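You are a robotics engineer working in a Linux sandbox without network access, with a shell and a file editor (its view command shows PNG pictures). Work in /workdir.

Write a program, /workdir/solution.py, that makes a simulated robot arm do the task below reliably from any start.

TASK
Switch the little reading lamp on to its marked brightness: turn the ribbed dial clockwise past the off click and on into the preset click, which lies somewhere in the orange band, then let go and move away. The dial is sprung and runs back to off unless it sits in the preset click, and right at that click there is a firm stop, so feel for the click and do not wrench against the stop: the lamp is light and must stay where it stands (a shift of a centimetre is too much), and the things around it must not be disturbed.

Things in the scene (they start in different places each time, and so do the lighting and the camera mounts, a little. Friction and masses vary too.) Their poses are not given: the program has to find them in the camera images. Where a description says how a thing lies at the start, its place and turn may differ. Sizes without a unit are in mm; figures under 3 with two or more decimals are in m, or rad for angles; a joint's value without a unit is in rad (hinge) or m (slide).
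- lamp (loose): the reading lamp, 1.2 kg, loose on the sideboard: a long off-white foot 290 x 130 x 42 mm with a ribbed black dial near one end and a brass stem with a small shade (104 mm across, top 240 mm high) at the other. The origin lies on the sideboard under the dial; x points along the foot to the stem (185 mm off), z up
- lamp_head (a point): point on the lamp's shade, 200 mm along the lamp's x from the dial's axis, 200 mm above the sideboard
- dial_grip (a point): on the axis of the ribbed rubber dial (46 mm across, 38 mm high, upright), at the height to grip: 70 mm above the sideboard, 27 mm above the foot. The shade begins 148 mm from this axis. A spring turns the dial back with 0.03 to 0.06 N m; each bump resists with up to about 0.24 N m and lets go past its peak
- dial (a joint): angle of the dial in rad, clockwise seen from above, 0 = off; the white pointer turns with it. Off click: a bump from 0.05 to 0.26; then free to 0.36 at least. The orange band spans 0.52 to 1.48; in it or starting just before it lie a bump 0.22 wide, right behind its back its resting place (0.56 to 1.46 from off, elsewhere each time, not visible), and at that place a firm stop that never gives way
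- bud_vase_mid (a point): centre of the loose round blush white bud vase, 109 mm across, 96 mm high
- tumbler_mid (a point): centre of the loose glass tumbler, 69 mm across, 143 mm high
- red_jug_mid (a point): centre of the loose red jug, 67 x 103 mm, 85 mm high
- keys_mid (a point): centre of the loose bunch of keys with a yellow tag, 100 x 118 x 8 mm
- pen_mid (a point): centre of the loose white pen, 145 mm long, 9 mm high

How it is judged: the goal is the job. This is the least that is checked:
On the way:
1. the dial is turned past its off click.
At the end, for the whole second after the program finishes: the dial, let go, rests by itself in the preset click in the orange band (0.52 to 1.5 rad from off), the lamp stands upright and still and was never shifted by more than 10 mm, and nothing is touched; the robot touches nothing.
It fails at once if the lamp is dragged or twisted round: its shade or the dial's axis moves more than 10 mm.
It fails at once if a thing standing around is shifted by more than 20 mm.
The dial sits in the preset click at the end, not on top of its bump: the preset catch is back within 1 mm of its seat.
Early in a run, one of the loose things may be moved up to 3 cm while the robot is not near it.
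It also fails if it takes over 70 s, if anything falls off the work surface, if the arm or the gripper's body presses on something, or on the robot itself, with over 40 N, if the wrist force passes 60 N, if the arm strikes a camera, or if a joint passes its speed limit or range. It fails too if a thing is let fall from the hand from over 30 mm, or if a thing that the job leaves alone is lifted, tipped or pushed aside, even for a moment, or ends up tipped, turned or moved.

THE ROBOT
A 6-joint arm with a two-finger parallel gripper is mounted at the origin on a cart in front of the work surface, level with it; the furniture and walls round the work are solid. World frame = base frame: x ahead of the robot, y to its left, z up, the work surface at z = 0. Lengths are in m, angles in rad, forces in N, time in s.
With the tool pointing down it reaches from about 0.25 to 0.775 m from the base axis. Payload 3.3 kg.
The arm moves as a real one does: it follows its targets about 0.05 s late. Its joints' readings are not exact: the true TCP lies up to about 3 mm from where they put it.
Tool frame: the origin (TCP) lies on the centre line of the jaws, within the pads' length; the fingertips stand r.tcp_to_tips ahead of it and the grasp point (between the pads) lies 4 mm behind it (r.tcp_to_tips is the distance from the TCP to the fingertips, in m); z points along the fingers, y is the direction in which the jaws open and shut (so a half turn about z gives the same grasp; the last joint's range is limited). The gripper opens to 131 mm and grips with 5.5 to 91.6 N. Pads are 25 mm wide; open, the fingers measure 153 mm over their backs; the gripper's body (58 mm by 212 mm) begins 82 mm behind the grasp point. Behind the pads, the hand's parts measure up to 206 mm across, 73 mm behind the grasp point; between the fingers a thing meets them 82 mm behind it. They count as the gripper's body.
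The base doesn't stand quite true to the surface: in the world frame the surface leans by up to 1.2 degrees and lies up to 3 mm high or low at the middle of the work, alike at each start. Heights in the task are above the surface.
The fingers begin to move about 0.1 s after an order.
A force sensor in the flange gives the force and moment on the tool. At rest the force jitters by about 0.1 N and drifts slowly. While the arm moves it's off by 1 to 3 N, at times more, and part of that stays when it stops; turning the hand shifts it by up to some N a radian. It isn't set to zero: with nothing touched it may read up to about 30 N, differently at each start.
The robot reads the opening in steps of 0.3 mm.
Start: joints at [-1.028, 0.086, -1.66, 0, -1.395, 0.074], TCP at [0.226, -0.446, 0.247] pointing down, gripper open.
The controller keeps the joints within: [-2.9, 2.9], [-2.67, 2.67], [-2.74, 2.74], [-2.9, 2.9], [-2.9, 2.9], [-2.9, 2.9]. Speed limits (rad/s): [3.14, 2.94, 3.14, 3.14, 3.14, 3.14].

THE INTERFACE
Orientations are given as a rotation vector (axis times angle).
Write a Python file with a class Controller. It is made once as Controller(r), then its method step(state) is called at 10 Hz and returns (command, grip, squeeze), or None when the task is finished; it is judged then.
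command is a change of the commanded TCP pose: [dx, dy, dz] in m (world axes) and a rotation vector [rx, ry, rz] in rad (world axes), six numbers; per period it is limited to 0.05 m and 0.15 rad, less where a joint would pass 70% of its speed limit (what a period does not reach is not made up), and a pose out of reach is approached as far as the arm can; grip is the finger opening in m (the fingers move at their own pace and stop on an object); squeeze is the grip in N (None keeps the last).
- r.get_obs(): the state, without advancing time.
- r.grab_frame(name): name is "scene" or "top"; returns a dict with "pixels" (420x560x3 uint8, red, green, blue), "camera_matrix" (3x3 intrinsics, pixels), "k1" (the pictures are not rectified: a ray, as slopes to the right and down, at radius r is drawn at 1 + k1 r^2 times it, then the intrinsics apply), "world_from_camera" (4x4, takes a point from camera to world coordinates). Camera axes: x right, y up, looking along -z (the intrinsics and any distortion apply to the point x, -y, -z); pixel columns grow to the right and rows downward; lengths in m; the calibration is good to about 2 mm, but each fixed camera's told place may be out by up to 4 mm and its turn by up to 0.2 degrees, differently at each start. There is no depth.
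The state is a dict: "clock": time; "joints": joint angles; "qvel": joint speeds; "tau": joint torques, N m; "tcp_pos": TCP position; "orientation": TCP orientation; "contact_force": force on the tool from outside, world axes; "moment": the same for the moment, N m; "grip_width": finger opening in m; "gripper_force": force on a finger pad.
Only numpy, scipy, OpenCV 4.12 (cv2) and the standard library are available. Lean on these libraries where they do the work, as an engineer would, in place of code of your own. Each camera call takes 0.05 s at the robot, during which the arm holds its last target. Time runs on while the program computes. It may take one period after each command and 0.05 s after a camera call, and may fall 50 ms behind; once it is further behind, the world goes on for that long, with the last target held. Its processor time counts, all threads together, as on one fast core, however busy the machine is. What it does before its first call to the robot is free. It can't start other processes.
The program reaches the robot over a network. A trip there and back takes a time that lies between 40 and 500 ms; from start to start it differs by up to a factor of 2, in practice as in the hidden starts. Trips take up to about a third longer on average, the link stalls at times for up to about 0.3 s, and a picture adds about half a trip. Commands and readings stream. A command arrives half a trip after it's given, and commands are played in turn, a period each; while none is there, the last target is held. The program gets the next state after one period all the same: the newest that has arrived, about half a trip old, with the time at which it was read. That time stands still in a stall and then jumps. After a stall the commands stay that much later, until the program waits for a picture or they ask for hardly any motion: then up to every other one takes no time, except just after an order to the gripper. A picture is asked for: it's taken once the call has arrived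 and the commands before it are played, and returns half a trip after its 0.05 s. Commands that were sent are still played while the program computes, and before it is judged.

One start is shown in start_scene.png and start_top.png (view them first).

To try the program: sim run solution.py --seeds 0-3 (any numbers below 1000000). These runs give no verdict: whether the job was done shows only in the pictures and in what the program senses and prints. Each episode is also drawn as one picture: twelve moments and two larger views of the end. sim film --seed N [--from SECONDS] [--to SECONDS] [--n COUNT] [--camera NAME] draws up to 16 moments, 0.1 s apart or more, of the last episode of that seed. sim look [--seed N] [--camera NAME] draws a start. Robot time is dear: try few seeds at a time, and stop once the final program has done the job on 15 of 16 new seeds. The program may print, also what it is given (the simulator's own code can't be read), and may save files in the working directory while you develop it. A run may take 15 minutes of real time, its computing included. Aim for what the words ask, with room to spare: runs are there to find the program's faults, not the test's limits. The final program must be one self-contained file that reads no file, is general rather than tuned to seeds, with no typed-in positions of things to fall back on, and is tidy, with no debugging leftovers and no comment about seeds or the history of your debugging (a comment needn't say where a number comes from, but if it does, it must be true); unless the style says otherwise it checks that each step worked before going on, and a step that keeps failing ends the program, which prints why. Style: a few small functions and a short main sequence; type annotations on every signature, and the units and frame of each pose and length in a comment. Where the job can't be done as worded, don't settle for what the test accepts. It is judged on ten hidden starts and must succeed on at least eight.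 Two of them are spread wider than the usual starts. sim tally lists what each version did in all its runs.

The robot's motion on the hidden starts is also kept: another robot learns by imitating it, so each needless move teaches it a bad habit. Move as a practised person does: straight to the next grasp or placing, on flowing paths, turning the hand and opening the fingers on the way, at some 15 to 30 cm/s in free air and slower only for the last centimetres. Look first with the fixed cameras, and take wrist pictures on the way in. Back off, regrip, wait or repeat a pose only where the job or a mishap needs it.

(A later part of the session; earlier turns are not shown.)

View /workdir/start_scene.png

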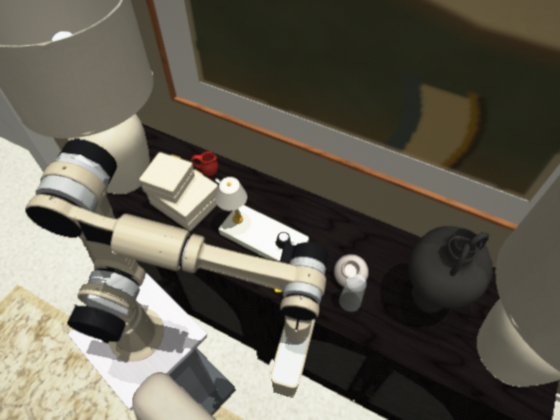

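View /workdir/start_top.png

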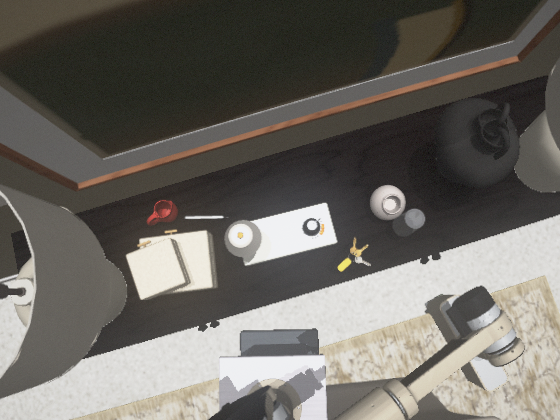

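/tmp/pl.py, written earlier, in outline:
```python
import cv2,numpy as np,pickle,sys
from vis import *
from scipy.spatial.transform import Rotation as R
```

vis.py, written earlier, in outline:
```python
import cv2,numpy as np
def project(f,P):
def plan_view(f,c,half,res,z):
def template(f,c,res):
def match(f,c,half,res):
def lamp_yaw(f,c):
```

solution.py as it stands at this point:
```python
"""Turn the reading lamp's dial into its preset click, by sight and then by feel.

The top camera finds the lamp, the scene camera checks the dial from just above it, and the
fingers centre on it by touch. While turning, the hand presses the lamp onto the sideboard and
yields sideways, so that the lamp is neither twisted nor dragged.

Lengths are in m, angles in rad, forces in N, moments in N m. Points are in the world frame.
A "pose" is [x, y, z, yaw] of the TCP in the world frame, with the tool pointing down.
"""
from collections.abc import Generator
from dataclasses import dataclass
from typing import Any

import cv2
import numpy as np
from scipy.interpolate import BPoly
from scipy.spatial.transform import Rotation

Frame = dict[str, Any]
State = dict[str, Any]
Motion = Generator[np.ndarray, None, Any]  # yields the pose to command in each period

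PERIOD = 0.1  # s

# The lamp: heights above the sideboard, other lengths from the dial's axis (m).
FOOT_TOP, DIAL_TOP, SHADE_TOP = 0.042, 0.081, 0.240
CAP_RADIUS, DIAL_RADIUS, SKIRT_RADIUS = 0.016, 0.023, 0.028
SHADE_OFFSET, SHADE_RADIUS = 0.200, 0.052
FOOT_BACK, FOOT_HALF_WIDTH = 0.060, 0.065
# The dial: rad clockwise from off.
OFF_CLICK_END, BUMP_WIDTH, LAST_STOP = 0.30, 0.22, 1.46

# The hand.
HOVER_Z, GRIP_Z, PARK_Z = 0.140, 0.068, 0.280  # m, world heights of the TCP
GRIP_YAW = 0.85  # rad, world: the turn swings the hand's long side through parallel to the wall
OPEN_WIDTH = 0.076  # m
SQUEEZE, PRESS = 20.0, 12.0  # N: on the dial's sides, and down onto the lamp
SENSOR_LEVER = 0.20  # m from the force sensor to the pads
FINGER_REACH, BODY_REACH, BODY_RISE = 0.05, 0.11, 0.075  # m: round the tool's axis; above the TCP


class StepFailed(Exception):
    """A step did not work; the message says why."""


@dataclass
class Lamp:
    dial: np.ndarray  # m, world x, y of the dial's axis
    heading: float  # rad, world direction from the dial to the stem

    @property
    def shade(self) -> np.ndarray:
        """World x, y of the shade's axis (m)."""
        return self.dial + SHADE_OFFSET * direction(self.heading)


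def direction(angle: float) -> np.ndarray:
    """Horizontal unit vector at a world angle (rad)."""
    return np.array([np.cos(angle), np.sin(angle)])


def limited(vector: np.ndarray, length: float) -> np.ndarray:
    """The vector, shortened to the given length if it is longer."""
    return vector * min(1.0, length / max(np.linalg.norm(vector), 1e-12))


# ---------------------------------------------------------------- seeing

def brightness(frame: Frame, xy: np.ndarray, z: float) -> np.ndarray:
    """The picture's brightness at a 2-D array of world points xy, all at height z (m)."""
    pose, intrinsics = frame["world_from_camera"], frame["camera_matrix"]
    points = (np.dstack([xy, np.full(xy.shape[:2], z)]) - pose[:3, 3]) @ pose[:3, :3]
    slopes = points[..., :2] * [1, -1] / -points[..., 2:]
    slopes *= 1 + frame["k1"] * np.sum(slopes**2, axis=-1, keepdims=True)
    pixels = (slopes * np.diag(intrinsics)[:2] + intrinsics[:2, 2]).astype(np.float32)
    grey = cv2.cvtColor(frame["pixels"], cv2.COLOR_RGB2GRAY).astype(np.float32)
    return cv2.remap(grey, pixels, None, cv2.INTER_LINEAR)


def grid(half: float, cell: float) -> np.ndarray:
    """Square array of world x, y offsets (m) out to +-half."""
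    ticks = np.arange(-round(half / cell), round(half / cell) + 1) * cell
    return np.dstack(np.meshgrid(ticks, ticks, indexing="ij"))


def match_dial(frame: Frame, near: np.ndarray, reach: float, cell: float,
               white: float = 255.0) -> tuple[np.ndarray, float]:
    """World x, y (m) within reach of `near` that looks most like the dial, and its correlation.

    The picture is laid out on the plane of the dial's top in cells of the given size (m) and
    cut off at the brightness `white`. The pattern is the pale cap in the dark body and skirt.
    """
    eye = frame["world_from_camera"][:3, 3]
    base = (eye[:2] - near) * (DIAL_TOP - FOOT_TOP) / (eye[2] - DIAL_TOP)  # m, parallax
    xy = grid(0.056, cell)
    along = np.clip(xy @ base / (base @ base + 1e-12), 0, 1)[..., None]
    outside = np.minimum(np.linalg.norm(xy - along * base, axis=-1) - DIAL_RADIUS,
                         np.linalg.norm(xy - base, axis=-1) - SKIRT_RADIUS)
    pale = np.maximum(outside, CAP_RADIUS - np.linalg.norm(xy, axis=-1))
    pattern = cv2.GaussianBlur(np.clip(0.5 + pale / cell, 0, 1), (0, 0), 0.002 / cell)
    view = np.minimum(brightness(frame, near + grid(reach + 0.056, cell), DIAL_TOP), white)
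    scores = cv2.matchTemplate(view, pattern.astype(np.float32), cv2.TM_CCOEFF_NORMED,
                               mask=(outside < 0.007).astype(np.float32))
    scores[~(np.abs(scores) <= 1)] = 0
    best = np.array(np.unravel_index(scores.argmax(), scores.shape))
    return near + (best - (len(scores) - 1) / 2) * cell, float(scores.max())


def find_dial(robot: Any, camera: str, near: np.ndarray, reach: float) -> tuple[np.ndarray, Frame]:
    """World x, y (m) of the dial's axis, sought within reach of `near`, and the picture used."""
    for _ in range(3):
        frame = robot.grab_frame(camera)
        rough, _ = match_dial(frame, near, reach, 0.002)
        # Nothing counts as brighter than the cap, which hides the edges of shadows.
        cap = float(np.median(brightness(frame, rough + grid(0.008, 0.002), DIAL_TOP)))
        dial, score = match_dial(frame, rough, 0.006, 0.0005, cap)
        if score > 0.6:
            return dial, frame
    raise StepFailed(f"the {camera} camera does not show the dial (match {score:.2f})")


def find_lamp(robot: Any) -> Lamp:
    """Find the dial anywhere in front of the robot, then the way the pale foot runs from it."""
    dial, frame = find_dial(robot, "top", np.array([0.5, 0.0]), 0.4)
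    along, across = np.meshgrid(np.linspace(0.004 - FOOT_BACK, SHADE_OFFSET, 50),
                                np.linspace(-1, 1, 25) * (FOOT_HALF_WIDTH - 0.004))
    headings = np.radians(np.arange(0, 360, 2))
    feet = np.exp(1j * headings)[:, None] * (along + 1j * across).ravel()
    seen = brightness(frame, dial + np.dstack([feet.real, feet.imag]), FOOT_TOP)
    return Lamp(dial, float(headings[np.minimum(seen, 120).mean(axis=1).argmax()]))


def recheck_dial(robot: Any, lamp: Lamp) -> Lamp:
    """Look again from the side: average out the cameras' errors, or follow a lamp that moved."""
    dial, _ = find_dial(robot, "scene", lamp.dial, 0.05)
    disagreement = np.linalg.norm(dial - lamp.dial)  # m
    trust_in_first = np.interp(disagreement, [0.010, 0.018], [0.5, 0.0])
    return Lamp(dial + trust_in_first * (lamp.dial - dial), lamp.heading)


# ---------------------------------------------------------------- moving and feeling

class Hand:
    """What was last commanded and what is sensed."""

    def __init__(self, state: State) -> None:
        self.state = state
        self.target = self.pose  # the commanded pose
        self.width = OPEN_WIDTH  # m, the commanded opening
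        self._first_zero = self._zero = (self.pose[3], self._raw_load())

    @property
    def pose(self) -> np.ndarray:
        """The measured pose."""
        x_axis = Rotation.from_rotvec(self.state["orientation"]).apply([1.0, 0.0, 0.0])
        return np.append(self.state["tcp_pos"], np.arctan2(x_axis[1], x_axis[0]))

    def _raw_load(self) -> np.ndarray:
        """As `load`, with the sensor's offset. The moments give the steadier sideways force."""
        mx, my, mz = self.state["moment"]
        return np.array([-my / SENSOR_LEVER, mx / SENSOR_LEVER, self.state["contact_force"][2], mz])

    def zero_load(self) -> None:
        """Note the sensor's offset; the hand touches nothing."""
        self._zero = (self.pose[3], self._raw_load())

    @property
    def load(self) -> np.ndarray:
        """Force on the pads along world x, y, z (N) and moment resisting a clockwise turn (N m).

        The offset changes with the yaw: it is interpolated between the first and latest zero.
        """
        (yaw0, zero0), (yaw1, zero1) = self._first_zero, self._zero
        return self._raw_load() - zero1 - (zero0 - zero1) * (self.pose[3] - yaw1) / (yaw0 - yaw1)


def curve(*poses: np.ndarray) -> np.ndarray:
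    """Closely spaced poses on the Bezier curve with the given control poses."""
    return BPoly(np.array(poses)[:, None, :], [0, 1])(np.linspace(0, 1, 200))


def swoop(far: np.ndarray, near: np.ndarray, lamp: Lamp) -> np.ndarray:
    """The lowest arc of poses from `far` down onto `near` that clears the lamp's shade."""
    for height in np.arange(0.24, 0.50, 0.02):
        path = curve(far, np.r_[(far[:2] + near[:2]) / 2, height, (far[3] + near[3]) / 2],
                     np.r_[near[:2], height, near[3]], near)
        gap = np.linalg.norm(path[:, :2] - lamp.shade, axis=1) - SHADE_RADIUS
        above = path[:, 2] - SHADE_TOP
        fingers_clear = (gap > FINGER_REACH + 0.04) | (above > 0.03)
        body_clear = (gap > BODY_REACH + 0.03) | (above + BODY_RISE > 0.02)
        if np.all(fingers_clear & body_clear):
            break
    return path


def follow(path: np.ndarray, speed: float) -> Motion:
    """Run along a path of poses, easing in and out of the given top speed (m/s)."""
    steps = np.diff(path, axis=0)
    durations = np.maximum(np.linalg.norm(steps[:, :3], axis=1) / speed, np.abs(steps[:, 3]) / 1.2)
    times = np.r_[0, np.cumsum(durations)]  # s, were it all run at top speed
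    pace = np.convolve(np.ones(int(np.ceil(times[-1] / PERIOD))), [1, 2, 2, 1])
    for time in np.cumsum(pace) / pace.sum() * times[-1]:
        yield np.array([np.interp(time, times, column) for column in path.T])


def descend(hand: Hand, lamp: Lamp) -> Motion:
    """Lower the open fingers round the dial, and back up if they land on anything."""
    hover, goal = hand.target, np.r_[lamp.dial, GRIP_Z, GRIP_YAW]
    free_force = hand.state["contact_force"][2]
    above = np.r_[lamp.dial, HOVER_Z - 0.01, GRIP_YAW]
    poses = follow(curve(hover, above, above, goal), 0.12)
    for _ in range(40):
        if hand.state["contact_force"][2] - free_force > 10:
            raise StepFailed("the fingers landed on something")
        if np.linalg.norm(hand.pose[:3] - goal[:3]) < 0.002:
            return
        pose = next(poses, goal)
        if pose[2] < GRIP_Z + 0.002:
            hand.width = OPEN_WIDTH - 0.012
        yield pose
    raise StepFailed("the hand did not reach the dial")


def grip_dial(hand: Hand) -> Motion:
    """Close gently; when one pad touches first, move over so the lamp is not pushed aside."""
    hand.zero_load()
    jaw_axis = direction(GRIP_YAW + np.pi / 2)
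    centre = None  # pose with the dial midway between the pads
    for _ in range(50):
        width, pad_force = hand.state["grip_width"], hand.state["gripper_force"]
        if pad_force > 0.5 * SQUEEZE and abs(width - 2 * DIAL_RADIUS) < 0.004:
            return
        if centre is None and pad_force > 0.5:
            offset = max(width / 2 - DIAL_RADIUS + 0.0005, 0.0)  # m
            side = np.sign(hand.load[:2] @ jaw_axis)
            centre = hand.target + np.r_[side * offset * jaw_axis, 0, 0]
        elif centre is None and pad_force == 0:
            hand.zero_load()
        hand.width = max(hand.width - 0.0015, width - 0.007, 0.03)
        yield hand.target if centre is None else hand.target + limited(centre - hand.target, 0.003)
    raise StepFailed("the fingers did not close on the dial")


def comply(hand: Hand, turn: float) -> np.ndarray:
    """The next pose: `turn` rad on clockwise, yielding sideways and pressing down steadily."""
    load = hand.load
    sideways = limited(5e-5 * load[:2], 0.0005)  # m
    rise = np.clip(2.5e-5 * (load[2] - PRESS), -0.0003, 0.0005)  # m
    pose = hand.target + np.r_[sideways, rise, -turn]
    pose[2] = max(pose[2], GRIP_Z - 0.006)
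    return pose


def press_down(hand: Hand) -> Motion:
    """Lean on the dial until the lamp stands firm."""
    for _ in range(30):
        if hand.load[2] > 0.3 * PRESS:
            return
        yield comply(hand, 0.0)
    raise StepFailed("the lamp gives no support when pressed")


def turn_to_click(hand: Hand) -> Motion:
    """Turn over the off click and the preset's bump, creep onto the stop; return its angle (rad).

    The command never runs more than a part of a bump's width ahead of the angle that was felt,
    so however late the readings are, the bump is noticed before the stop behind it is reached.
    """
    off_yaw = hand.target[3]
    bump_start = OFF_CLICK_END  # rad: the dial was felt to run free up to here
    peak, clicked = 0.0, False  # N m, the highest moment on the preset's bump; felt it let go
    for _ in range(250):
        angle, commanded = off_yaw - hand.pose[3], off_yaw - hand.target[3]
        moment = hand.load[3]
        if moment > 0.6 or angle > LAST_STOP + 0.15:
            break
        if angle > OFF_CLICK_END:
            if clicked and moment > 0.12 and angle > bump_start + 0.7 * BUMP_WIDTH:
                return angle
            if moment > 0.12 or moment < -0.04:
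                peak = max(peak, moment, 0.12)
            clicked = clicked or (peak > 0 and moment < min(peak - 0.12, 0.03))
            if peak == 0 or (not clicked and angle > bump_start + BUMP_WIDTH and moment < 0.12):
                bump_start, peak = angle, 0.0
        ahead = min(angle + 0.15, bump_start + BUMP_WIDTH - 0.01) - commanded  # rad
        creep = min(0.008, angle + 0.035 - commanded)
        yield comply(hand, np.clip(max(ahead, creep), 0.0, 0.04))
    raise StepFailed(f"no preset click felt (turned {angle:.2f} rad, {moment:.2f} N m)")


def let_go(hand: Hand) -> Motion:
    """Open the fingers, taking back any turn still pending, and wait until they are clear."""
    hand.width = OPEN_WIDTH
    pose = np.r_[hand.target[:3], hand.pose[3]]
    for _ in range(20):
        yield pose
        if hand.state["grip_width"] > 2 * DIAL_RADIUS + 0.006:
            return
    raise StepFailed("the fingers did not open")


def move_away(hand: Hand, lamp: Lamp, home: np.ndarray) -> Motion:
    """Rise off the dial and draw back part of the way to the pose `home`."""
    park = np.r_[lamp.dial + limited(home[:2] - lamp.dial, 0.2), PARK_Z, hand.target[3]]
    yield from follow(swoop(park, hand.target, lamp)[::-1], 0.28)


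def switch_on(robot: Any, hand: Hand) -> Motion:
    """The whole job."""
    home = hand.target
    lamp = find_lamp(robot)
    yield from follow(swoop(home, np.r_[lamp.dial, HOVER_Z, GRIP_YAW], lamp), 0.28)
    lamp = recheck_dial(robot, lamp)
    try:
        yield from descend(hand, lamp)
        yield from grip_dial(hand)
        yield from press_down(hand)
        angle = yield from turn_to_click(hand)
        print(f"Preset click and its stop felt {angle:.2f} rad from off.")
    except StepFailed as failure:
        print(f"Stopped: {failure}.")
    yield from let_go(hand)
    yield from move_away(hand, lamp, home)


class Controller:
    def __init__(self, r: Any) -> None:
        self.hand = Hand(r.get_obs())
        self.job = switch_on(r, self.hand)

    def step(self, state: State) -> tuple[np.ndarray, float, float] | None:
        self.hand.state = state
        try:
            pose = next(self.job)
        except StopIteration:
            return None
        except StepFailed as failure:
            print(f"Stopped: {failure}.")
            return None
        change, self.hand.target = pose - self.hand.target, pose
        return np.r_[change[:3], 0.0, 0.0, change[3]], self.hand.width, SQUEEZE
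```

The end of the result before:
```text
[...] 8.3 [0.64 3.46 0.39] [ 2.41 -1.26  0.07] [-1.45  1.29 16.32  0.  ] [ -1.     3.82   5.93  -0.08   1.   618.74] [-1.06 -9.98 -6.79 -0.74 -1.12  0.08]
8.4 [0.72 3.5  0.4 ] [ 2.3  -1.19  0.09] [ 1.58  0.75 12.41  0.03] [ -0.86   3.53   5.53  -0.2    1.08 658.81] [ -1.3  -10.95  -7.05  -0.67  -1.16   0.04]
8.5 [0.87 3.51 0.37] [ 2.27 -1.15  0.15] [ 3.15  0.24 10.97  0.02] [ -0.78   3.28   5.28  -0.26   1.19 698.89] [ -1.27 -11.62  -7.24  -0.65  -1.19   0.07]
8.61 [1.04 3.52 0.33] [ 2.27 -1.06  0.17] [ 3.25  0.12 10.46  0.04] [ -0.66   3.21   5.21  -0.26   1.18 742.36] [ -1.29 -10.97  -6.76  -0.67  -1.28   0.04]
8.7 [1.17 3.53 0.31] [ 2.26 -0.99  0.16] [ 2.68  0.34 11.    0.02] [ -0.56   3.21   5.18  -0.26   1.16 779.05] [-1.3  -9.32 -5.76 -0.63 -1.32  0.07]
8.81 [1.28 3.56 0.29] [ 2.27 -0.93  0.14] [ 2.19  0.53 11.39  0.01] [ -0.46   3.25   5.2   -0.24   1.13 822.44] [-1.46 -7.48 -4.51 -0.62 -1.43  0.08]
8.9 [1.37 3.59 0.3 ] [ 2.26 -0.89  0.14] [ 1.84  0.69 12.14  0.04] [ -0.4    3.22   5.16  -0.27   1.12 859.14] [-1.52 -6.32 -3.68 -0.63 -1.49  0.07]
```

```bash
cd /workdir; cat > /tmp/h.py <<'E'
import sys; sys.path.insert(0,'/tmp')
from pl import *
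import solution as S
ims=[];ds=[]
for k in sys.argv[1:]:
    log,fr=pickle.load(open(f'data/r{k}.pkl','rb')); t=np.array([l['clock'] for l in log]); d=np.diff(t)
    print(k,[(round(float(t[i]),1),round(float(d[i]),2)) for i in np.where(abs(d-0.1)>0.055)[0]])
    f=[f for p,n,f,o in fr if n=='scene'][0]; tops=[f for p,n,f,o in fr if n=='top']
    c=[l for l in log if l['ph'].endswith('descend')][0]['cmd']
    u,v=project(f,np.r_[c[:2],0.08]).astype(int); ims.append(cv2.resize(f['pixels'][v-35:v+35,u-35:u+35],None,fx=4,fy=4,interpolation=cv2.INTER_CUBIC))
    ds.append(cv2.resize(cv2.absdiff(tops[0]['pixels'],tops[-1]['pixels'])[60:340,130:480],(280,224)))
cv2.imwrite('/tmp/o.png',np.vstack([np.hstack(ims),np.hstack(ds)])[...,::-1])
E
python3 /tmp/h.py $(grep LOG data/runs.txt | awk '{print $2}')
```

View /tmp/o.png

```text
64714 [(0.0, 0.37), (2.5, 0.28)]
86831 [(0.0, 0.34), (2.3, 0.3)]
35584 [(0.0, 0.41), (2.6, 0.28), (9.6, 0.03), (9.6, 0.18)]
89780 [(0.0, 0.37), (2.4, 0.28)]
4293 [(0.0, 0.43), (2.7, 0.28), (4.0, 0.0), (4.0, 0.24)]
46144 [(0.0, 0.32), (3.3, 0.27)]
```

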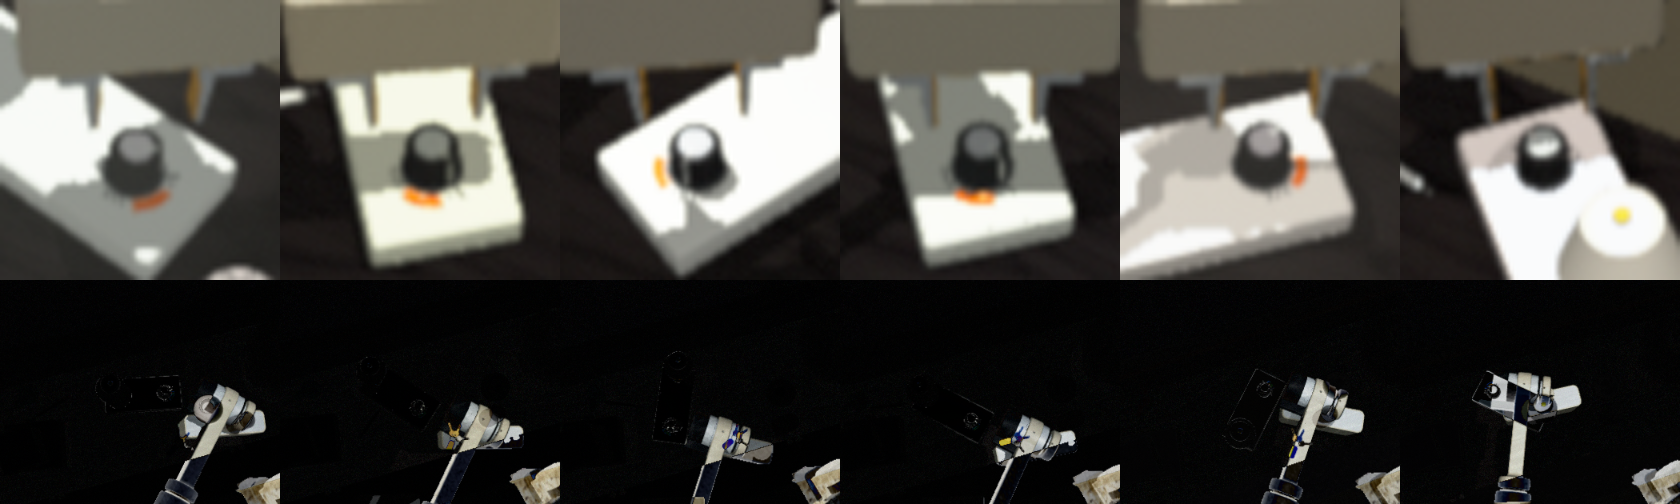

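```bash
cd /workdir; python3 - <<'E'
s=open('solution.py').read()
a=s.index('class Hand:'); b=s.index('def curve(')
s=s[:a]+'''class Hand:
    """What was last commanded and what is sensed."""

    def __init__(self, state: State) -> None:
        self.state = state
        self.target = self.pose  # the commanded pose
        self.width = OPEN_WIDTH  # m, the commanded opening
        self._first_zero = self._zero = (self.pose[3], self._raw_load())  # yaw, sensor offset

    def sense(self, state: State) -> None:
        """Take in a state; while the pads are free, the force sensor shows its own offset."""
        self.state = state
        if state["gripper_force"] < 0.05:
            self._zero = (self.pose[3], self._raw_load())

    @property
    def pose(self) -> np.ndarray:
        """The measured pose."""
        x_axis = Rotation.from_rotvec(self.state["orientation"]).apply([1.0, 0.0, 0.0])
        return np.append(self.state["tcp_pos"], np.arctan2(x_axis[1], x_axis[0]))

    @property
    def load(self) -> np.ndarray:
        """Force on the pads along world x, y, z (N) and moment resisting a clockwise turn (N m).

        The offset changes with the yaw: it is interpolated between the first and latest zero.
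        """
        (yaw0, zero0), (yaw1, zero1) = self._first_zero, self._zero
        return self._raw_load() - zero1 - (zero0 - zero1) * (self.pose[3] - yaw1) / (yaw0 - yaw1)

    def _raw_load(self) -> np.ndarray:
        """As `load`, with the sensor's offset. The moments give the steadier sideways force."""
        mx, my, mz = self.state["moment"]
        return np.array([-my / SENSOR_LEVER, mx / SENSOR_LEVER, self.state["contact_force"][2], mz])


class PresetFeel:
    """Reads the moment beyond the off click: free run, the bump's peak, the click, the stop."""

    def __init__(self) -> None:
        self.moments = [SPRING_MOMENT]  # N m, all felt before the click
        self.angle = 0.0  # rad, at the latest reading
        self.peak: tuple[float, float] | None = None  # angle (rad) and moment (N m) on the bump
        self.clicked = self.at_stop = False

    def update(self, angle: float, moment: float) -> None:
        """Take in the dial's angle (rad) and the moment it resists with (N m)."""
        previous, self.angle = self.angle, angle
        if angle < OFF_CLICK_END:
            return
        free = float(np.median(self.moments))
        self.at_stop = moment > free + (0.08 if self.clicked else 0.35)
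        if self.clicked:
            return
        self.moments.append(moment)
        if self.peak is not None and angle > self.peak[0] + 1.2 * BUMP_WIDTH:
            self.peak = None  # no click followed, so that was not the bump
        if moment > max(free + 0.06, self.peak[1] if self.peak else -np.inf):
            self.peak = (angle, moment)
        elif self.peak is None and angle - previous > 0.07:
            self.peak = (previous + 0.03, free + 0.09)  # the peak may lie in a gap in the readings
        self.clicked = self.peak is not None and moment < min(self.peak[1] - 0.14, free)

    @property
    def safe_angle(self) -> float:
        """The dial can turn to this angle (rad) without meeting the stop."""
        return (self.peak[0] if self.peak else self.angle) + 0.7 * BUMP_WIDTH


'''+s[b:]
a=s.index('def descend('); b=s.index('def comply(')
s=s[:a]+'''def descend(hand: Hand, lamp: Lamp) -> Motion:
    """Lower the open fingers round the dial, unless they land on something."""
    above, goal = np.r_[lamp.dial, HOVER_Z - 0.01, GRIP_YAW], np.r_[lamp.dial, GRIP_Z, GRIP_YAW]
    poses = follow(curve(hand.target, above, above, goal), 0.12)
    free_force = hand.state["contact_force"][2]
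    for _ in range(30):
        if hand.state["contact_force"][2] - free_force > 10:
            raise StepFailed("the fingers landed on something")
        if np.linalg.norm(hand.pose[:3] - goal[:3]) < 0.002:
            return
        pose = next(poses, goal)
        if pose[2] < GRIP_Z + 0.002:
            hand.width = READY_WIDTH
        yield pose
    raise StepFailed("the hand did not reach the dial")


def close_on_dial(hand: Hand) -> Motion:
    """Close gently; when one pad touches first, move over so the lamp is not pushed aside."""
    jaw_axis = np.r_[direction(GRIP_YAW + np.pi / 2), 0, 0]
    centre, touched = hand.target, False  # the pose with the dial midway between the pads
    for _ in range(50):
        width, pad_force = hand.state["grip_width"], hand.state["gripper_force"]
        if pad_force > 0.5 * SQUEEZE and abs(width - 2 * DIAL_RADIUS) < 0.004:
            return
        if pad_force > 0.5 and not touched:
            offset = max(width / 2 - DIAL_RADIUS + 0.0005, 0.0)  # m
            centre, touched = centre + np.sign(hand.load @ jaw_axis) * offset * jaw_axis, True
        if abs((centre - hand.pose) @ jaw_axis) < 0.0025:
            hand.width = max(hand.width - 0.0015, width - 0.007, 1.5 * DIAL_RADIUS)
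        yield hand.target + limited(centre - hand.target, 0.004)
    raise StepFailed("the fingers did not close on the dial")


def take_dial(robot: Any, hand: Hand, lamp: Lamp) -> Motion:
    """From above the dial: look, go down and grip it; after a miss, rise and try again."""
    for tries_left in (2, 1, 0):
        try:
            lamp.dial = recheck_dial(robot, lamp.dial)
            yield from descend(hand, lamp)
            yield from close_on_dial(hand)
            return
        except StepFailed as failure:
            if not tries_left:
                raise
            print(f"Trying again: {failure}.")
        hand.width = OPEN_WIDTH
        yield from follow(curve(hand.pose, np.r_[hand.pose[:2], HOVER_Z, GRIP_YAW]), 0.15)


'''+s[b:]
a=s.index('def turn_to_click('); b=s.index('def let_go(')
s=s[:a]+'''def turn_to_click(hand: Hand) -> Motion:
    """Turn over the off click and the preset's bump, creep onto the stop; return its angle (rad).

    The command never runs more than a part of a bump's width ahead of what was felt, so with
    late readings the hand slows down rather than running into the stop.
    """
    off_yaw, feel, turn = hand.target[3], PresetFeel(), 0.0
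    for _ in range(250):
        angle, commanded = off_yaw - hand.pose[3], off_yaw - hand.target[3]
        moment = hand.load[3]
        feel.update(angle, moment)
        if feel.at_stop and angle > FIRST_STOP - 0.05:
            return angle
        if moment > 0.5 or angle > LAST_STOP + 0.1:
            break
        creep = np.clip(angle + 0.035 - commanded, 0.0, CREEP_SPEED * PERIOD)
        turn = min(max(feel.safe_angle - commanded, creep), turn + 0.015, TURN_SPEED * PERIOD)
        yield comply(hand, turn)
    raise StepFailed(f"no preset click felt (turned {angle:.2f} rad, {moment:.2f} N m)")


'''+s[b:]
s=s.replace('''def recheck_dial(robot: Any, lamp: Lamp) -> Lamp:
    """Look again from the side: average out the cameras' errors, or follow a lamp that moved."""
    dial, _ = find_dial(robot, "scene", lamp.dial, 0.05)
    disagreement = np.linalg.norm(dial - lamp.dial)  # m
    trust_in_first = np.interp(disagreement, [0.010, 0.018], [0.5, 0.0])
    return Lamp(dial + trust_in_first * (lamp.dial - dial), lamp.heading)
''','''def recheck_dial(robot: Any, first: np.ndarray) -> np.ndarray:
    """World x, y (m) of the dial after a look from the side.

    The two sightings are averaged, unless they differ so much that the lamp must have moved.
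    """
    second, _ = find_dial(robot, "scene", first, 0.05)
    trust_in_first = np.interp(np.linalg.norm(second - first), [0.010, 0.018], [0.5, 0.0])
    return second + trust_in_first * (first - second)
''')
s=s.replace('''    lamp = recheck_dial(robot, lamp)
    try:
        yield from descend(hand, lamp)
        yield from grip_dial(hand)
''','''    try:
        yield from take_dial(robot, hand, lamp)
''')
s=s.replace("self.hand.state = state\n        try","self.hand.sense(state)\n        try")
s=s.replace('''# The dial: rad clockwise from off.
OFF_CLICK_END, BUMP_WIDTH, LAST_STOP = 0.30, 0.22, 1.46
''','''# The dial: rad clockwise from off.
OFF_CLICK_END, BUMP_WIDTH, FIRST_STOP, LAST_STOP = 0.29, 0.22, 0.56, 1.46
SPRING_MOMENT = 0.045  # N m, nominal
''')
s=s.replace('''OPEN_WIDTH = 0.076  # m
SQUEEZE, PRESS = 20.0, 12.0 ''','''OPEN_WIDTH, READY_WIDTH = 0.076, 0.064  # m: on the way, and once round the dial
TURN_SPEED, CREEP_SPEED = 0.4, 0.08  # rad/s
SQUEEZE, PRESS = 20.0, 11.0 ''')
open('solution.py','w').write(s)
E
cat > /tmp/m.py <<'E'
# offline 1-D model of the turn: logged bump shape, delay, stalls, noise
import sys; sys.path.insert(0,'/workdir')
import numpy as np, solution as S
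class H: pass
def trial(rng,stall):
    stop=rng.uniform(.58,1.46); A=rng.uniform(.65,1.1); b=rng.uniform(0,.11); sh=rng.uniform(-.02,.03); K=15
    bump=lambda x:A*np.interp(x,[0,.015,.04,.11,.16,.2,.22],[0,.2,.18,0,-.1,-.13,0],left=0,right=0)
    tq=lambda a:b+bump(a-sh-.04)+bump(a-sh-stop+.22)+K*max(0,a-sh-stop)
    h=H(); h.target=np.zeros(4); h.target[2]=.068; g=S.turn_to_click(h); d=rng.integers(2,5)
    q=[0.]*d; a=0.; seen=0.; ts=rng.integers(5,40) if stall else -9; mx=0; res=None; frac=rng.uniform(.5,1); last=0
    for k in range(400):
        ins=ts<=k<ts+3
        if not ins or (k==ts and len(q)>1):
            if len(q)>d and q[0]==last: q.pop(0)
            if q: last=q.pop(0)
        a+=frac*(last-a); mx=max(mx,tq(a)-b if a>stop+sh else 0)
        if not ins: seen=a; m=tq(a)+rng.normal(0,.012)
        if res is None:
            h.pose=np.r_[0,0,0,-seen]; h.load=np.r_[0,0,11,m]
            try: h.target=next(g); q.append(-h.target[3])
            except StopIteration as e: res='ok'; kk=k
            except S.StepFailed: res='fail'; kk=k
        if res:
            q.append(seen)
            if k>kk+6: break
    return res=='ok' and seen>stop+sh-.06,mx,kk/10
rng=np.random.default_rng(0)
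for stall in (0,1):
    r=np.array([trial(rng,stall) for _ in range(1500)]); print(stall,'ok',r[:,0].mean(),'stop moment pct',np.percentile(r[:,1],[50,90,99,100]).round(2),'time',np.percentile(r[:,2],[50,99,100]))
E
python3 /tmp/m.py
cat > /tmp/oc.py <<'E'
import sys,pickle; sys.path.insert(0,'/workdir')
import numpy as np,cv2,solution as S
from vis import project
np.set_printoptions(precision=1,suppress=True)
class Rb:
    def __init__(s,f): s.f=f
    def grab_frame(s,n): return s.f
for k in sys.argv[1:]:
    log,fr=pickle.load(open(f'data/r{k}.pkl','rb')); f=[f for p,n,f,o in fr if n=='scene'][0]
    c=S.find_lamp(Rb(fr[0][2])).dial; d=S.find_dial(Rb(f),'scene',c,.05)[0]; out=[]
    for gap in (0.3,0.045,0.035,0.028):
        e=f['world_from_camera'][:2,3]-d; e/=np.linalg.norm(e); a=np.linspace(0,6.3,40)
        P=np.c_[d+e*(gap+.04)+.04*np.c_[np.cos(a),np.sin(a)],0*a+.081]; m=np.zeros((420,560),np.uint8)
        cv2.fillPoly(m,[(project(f,P)*16).astype(np.int32)],255,cv2.LINE_AA,4); m=cv2.GaussianBlur(m,(0,0),.8)[...,None]/255
        g=dict(f,pixels=(f['pixels']*(1-m)+245*m).astype(np.uint8))
        r,s0=S.match_dial(g,c,.05,.002); cap=float(np.median(S.brightness(g,r+S.grid(.008,.002),.081))); x,s=S.match_dial(g,r,.006,.0005,cap)
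        out.append(f'{(x-d)*1e3} {s0:.2f} {s:.2f}')
    print(k,' | '.join(out))
E
python3 /tmp/oc.py $(grep LOG data/runs.txt | awk '{print $2}')
```

```text
0 ok 1.0 stop moment pct [0.38 0.51 0.56 0.59] time [3.7   6.201 7.6  ]
1 ok 0.99 stop moment pct [0.4  0.53 0.57 1.38] time [ 4.4  7.6 12.6]
64714 [0. 0.] 0.76 0.84 | [3.  2.5] 0.66 0.78 | [5.5 4.5] 0.50 0.64 | [9.5 8.5] 0.42 0.53
86831 [0. 0.] 0.71 0.80 | [1.5 1.5] 0.59 0.74 | [5.5 4.5] 0.52 0.61 | [15. 14.] 0.51 0.52
35584 [0. 0.] 0.84 0.85 | [1.5 2. ] 0.82 0.82 | [3. 4.] 0.71 0.70 | [4.5 6.5] 0.62 0.61
89780 [0. 0.] 0.83 0.83 | [1. 1.] 0.68 0.74 | [6.  6.5] 0.56 0.57 | [12. 14.] 0.53 0.51
4293 [0. 0.] 0.75 0.82 | [3. 2.] 0.65 0.75 | [6.  4.5] 0.54 0.64 | [7.5 5.5] 0.42 0.51
46144 [0. 0.] 0.81 0.77 | [0. 0.] 0.68 0.67 | [0. 0.] 0.45 0.53 | [-0.5 -0.5] 0.26 0.40
```

```bash
cd /workdir; for R in 0.034 0.030 0.027; do echo $R; sed "s/mask=(outside < 0.007).astype/mask=(np.linalg.norm(xy, axis=-1) < $R).astype/" solution.py > /tmp/s2.py; sed 's/solution as S/s2 as S/; s/(x-d)\*1e3/(x-c)*1e3/' /tmp/oc.py > /tmp/oc2.py; python3 /tmp/oc2.py $(grep LOG data/runs.txt | awk '{print $2}'); done
sed 's/(x-d)\*1e3/(x-c)*1e3/' /tmp/oc.py > /tmp/oc2.py; python3 /tmp/oc2.py $(grep LOG data/runs.txt | awk '{print $2}')
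sed -e "s/    return res=='ok' and/    if not(res=='ok' and seen>stop+sh-.06) or mx>.8: print(res,round(stop+sh,2),round(A,2),d,ts,round(mx,2),tr[-16:])\n&/; s/h.pose=np.r_/tr.append((round(float(seen),2),round(float(m),2))); h.pose=np.r_/; s/last=0$/last=0; tr=[]/; s/in (0,1)/in (1,)/" /tmp/m.py > /tmp/m2.py; python3 /tmp/m2.py
```

```text
0.034
64714 [-5.5  0. ] 0.76 0.84 | [-5.5  0. ] 0.76 0.84 | [-4.  1.] 0.73 0.82 | [-1.  4.] 0.61 0.73
86831 [ 3.5 -5.5] 0.78 0.83 | [ 3.5 -5.5] 0.78 0.83 | [ 5. -4.] 0.74 0.82 | [19.5 25. ] 0.65 0.65
35584 [-6.  5.] 0.89 0.89 | [-6.  5.] 0.89 0.89 | [-5.5  5.5] 0.88 0.88 | [-4.5  6.5] 0.85 0.84
89780 [-0.5  1.5] 0.86 0.87 | [-0.5  1.5] 0.86 0.87 | [1. 3.] 0.83 0.85 | [2.5 4.5] 0.70 0.72
4293 [0. 0.] 0.78 0.80 | [0. 0.] 0.78 0.80 | [1.5 1.5] 0.75 0.79 | [5.5 4.5] 0.64 0.72
46144 [-2.  -2.5] 0.92 0.93 | [-2.  -2.5] 0.92 0.93 | [-1. -2.] 0.91 0.91 | [ 0. -1.] 0.79 0.80
0.030
64714 [-5.  0.] 0.72 0.79 | [-5.  0.] 0.72 0.79 | [-4.5  0.5] 0.71 0.79 | [-2.   2.5] 0.60 0.73
86831 [ 4.  -5.5] 0.74 0.79 | [ 4.  -5.5] 0.74 0.79 | [ 4.5 -5. ] 0.73 0.79 | [ 6.5 -3. ] 0.64 0.75
35584 [-5.5  4.5] 0.86 0.86 | [-5.5  4.5] 0.86 0.86 | [-5.5  4.5] 0.86 0.86 | [-4.5  5.5] 0.85 0.85
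89780 [-0.5  1.5] 0.85 0.85 | [-0.5  1.5] 0.85 0.85 | [0.  1.5] 0.85 0.85 | [1.5 3.5] 0.76 0.76
4293 [1.  0.5] 0.71 0.74 | [1.  0.5] 0.71 0.74 | [1.  0.5] 0.69 0.74 | [4.5 3.5] 0.60 0.70
46144 [-1.5 -2.5] 0.90 0.91 | [-1.5 -2.5] 0.90 0.91 | [-1.  -2.5] 0.90 0.91 | [ 0. -1.] 0.84 0.85
0.027
64714 [-4.5  0. ] 0.67 0.73 | [-4.5  0. ] 0.67 0.73 | [-4.5  0. ] 0.67 0.73 | [-3.  1.] 0.58 0.70
86831 [ 4.  -5.5] 0.69 0.74 | [ 4.  -5.5] 0.69 0.74 | [ 4.  -5.5] 0.69 0.74 | [ 5.5 -4. ] 0.63 0.72
35584 [-4.5  5. ] 0.82 0.83 | [-4.5  5. ] 0.82 0.83 | [-4.5  5. ] 0.82 0.83 | [-4.   5.5] 0.82 0.82
89780 [0.5 1. ] 0.81 0.82 | [0.5 1. ] 0.81 0.82 | [0.5 1. ] 0.81 0.82 | [1.5 2.5] 0.76 0.77
4293 [2.  0.5] 0.63 0.68 | [2.  0.5] 0.63 0.68 | [2.5 1. ] 0.60 0.67 | [4. 2.] 0.53 0.66
46144 [-0.5 -2.5] 0.89 0.89 | [-0.5 -2.5] 0.89 0.89 | [-0.5 -2.5] 0.89 0.89 | [ 0.5 -1.5] 0.84 0.85
64714 [-4.5  1.5] 0.76 0.84 | [-1.5  4. ] 0.66 0.78 | [1. 6.] 0.50 0.64 | [ 5. 10.] 0.42 0.53
86831 [ 8.  -0.5] 0.71 0.80 | [9.5 1. ] 0.59 0.74 | [13.5  4. ] 0.52 0.61 | [23.  13.5] 0.51 0.52
35584 [-5.  5.] 0.84 0.85 | [-3.5  7. ] 0.82 0.82 | [-2.  9.] 0.71 0.70 | [-0.5 11.5] 0.62 0.61
89780 [2. 4.] 0.83 0.83 | [3. 5.] 0.68 0.74 | [ 8.  10.5] 0.56 0.57 | [14. 18.] 0.53 0.51
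4293 [3. 3.] 0.75 0.82 | [6. 5.] 0.65 0.75 | [9.  7.5] 0.54 0.64 | [10.5  8.5] 0.42 0.51
46144 [1.  0.5] 0.81 0.77 | [1.  0.5] 0.68 0.67 | [1.  0.5] 0.45 0.53 | [0.5 0. ] 0.26 0.40
ok 1.46 0.94 2 15 0 [(1.13, 0.03), (1.14, 0.04), (1.15, 0.03), (1.15, 0.04), (1.16, 0.03), (1.17, 0.02), (1.18, 0.02), (1.19, 0.04), (1.19, 0.04), (1.2, 0.03), (1.21, 0.03), (1.22, 0.03), (1.23, 0.04), (1.23, 0.03), (1.24, 0.05), (1.25, 0.13)]
ok 1.23 0.81 4 11 0 [(0.9, 0.02), (0.91, 0.02), (0.92, 0.02), (0.93, 0.02), (0.93, 0.03), (0.94, 0.03), (0.95, 0.03), (0.96, 0.01), (0.97, 0.02), (0.97, 0.02), (0.98, 0.03), (0.99, 0.01), (1.0, 0.02), (1.01, 0.03), (1.01, 0.04), (1.02, 0.1)]
ok 0.96 0.77 2 9 0 [(0.63, 0.02), (0.64, 0.01), (0.65, 0.02), (0.66, 0.01), (0.67, 0.02), (0.67, 0.02), (0.68, 0.01), (0.69, 0.03), (0.7, 0.02), (0.71, 0.02), (0.71, -0.01), (0.72, 0.02), (0.73, 0.03), (0.74, 0.03), (0.75, 0.08), (0.75, 0.17)]
ok 1.46 1.08 3 11 0 [(1.13, 0.01), (1.14, -0.02), (1.15, 0.02), (1.15, -0.0), (1.16, -0.02), (1.17, -0.01), (1.18, 0.0), (1.19, 0.01), (1.19, 0.02), (1.2, 0.03), (1.21, -0.0), (1.22, 0.02), (1.23, 0.01), (1.23, -0.01), (1.24, -0.02), (1.25, 0.1)]
ok 0.96 0.79 4 12 0 [(0.64, -0.0), (0.65, -0.02), (0.66, 0.0), (0.66, 0.02), (0.67, 0.01), (0.68, 0.0), (0.69, -0.01), (0.69, 0.01), (0.7, 0.01), (0.71, 0.02), (0.72, 0.01), (0.72, 0.01), (0.73, 0.02), (0.74, -0.0), (0.74, 0.01), (0.75, 0.12)]
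ok 1.38 1.08 3 10 0 [(1.05, 0.01), (1.06, 0.01), (1.07, 0.02), (1.08, 0.03), (1.08, 0.02), (1.09, 0.03), (1.1, -0.01), (1.11, 0.02), (1.12, 0.01), (1.12, 0.01), (1.13, 0.02), (1.14, -0.0), (1.15, 0.01), (1.16, 0.02), (1.16, 0.03), (1.17, 0.12)]
ok 0.99 0.88 4 11 0 [(0.66, 0.01), (0.67, 0.0), (0.68, -0.0), (0.68, -0.0), (0.69, -0.01), (0.7, 0.01), (0.71, 0.01), (0.72, 0.01), (0.72, 0.01), (0.73, 0.01), (0.74, 0.03), (0.75, -0.02), (0.76, -0.0), (0.76, 0.0), (0.77, 0.01), (0.78, 0.1)]
ok 0.76 1.04 2 9 0 [(0.43, 0.02), (0.43, 0.0), (0.44, -0.0), (0.45, -0.01), (0.46, 0.0), (0.46, 0.04), (0.47, 0.01), (0.48, 0.01), (0.49, 0.02), (0.5, -0.0), (0.5, 0.02), (0.51, -0.02), (0.52, 0.02), (0.53, 0.04), (0.54, 0.02), (0.54, 0.11)]
ok 0.77 1.08 2 12 0 [(0.19, 0.04), (0.23, -0.02), (0.27, -0.02), (0.31, 0.08), (0.35, 0.1), (0.35, 0.1), (0.35, 0.1), (0.35, 0.1), (0.44, 0.07), (0.47, 0.09), (0.5, 0.05), (0.52, 0.09), (0.53, 0.07), (0.54, 0.08), (0.55, 0.14), (0.56, 0.24)]
ok 1.22 0.67 3 11 0 [(0.89, -0.0), (0.89, 0.02), (0.9, 0.02), (0.91, 0.02), (0.92, 0.02), (0.93, 0.01), (0.93, 0.01), (0.94, 0.01), (0.95, 0.02), (0.96, 0.02), (0.97, -0.01), (0.97, 0.01), (0.98, 0.01), (0.99, 0.01), (1.0, 0.03), (1.01, 0.11)]
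1 ok 0.9933333333333333 stop moment pct [0.4  0.53 0.57 0.62] time [ 4.3  7.7 12.1]
```

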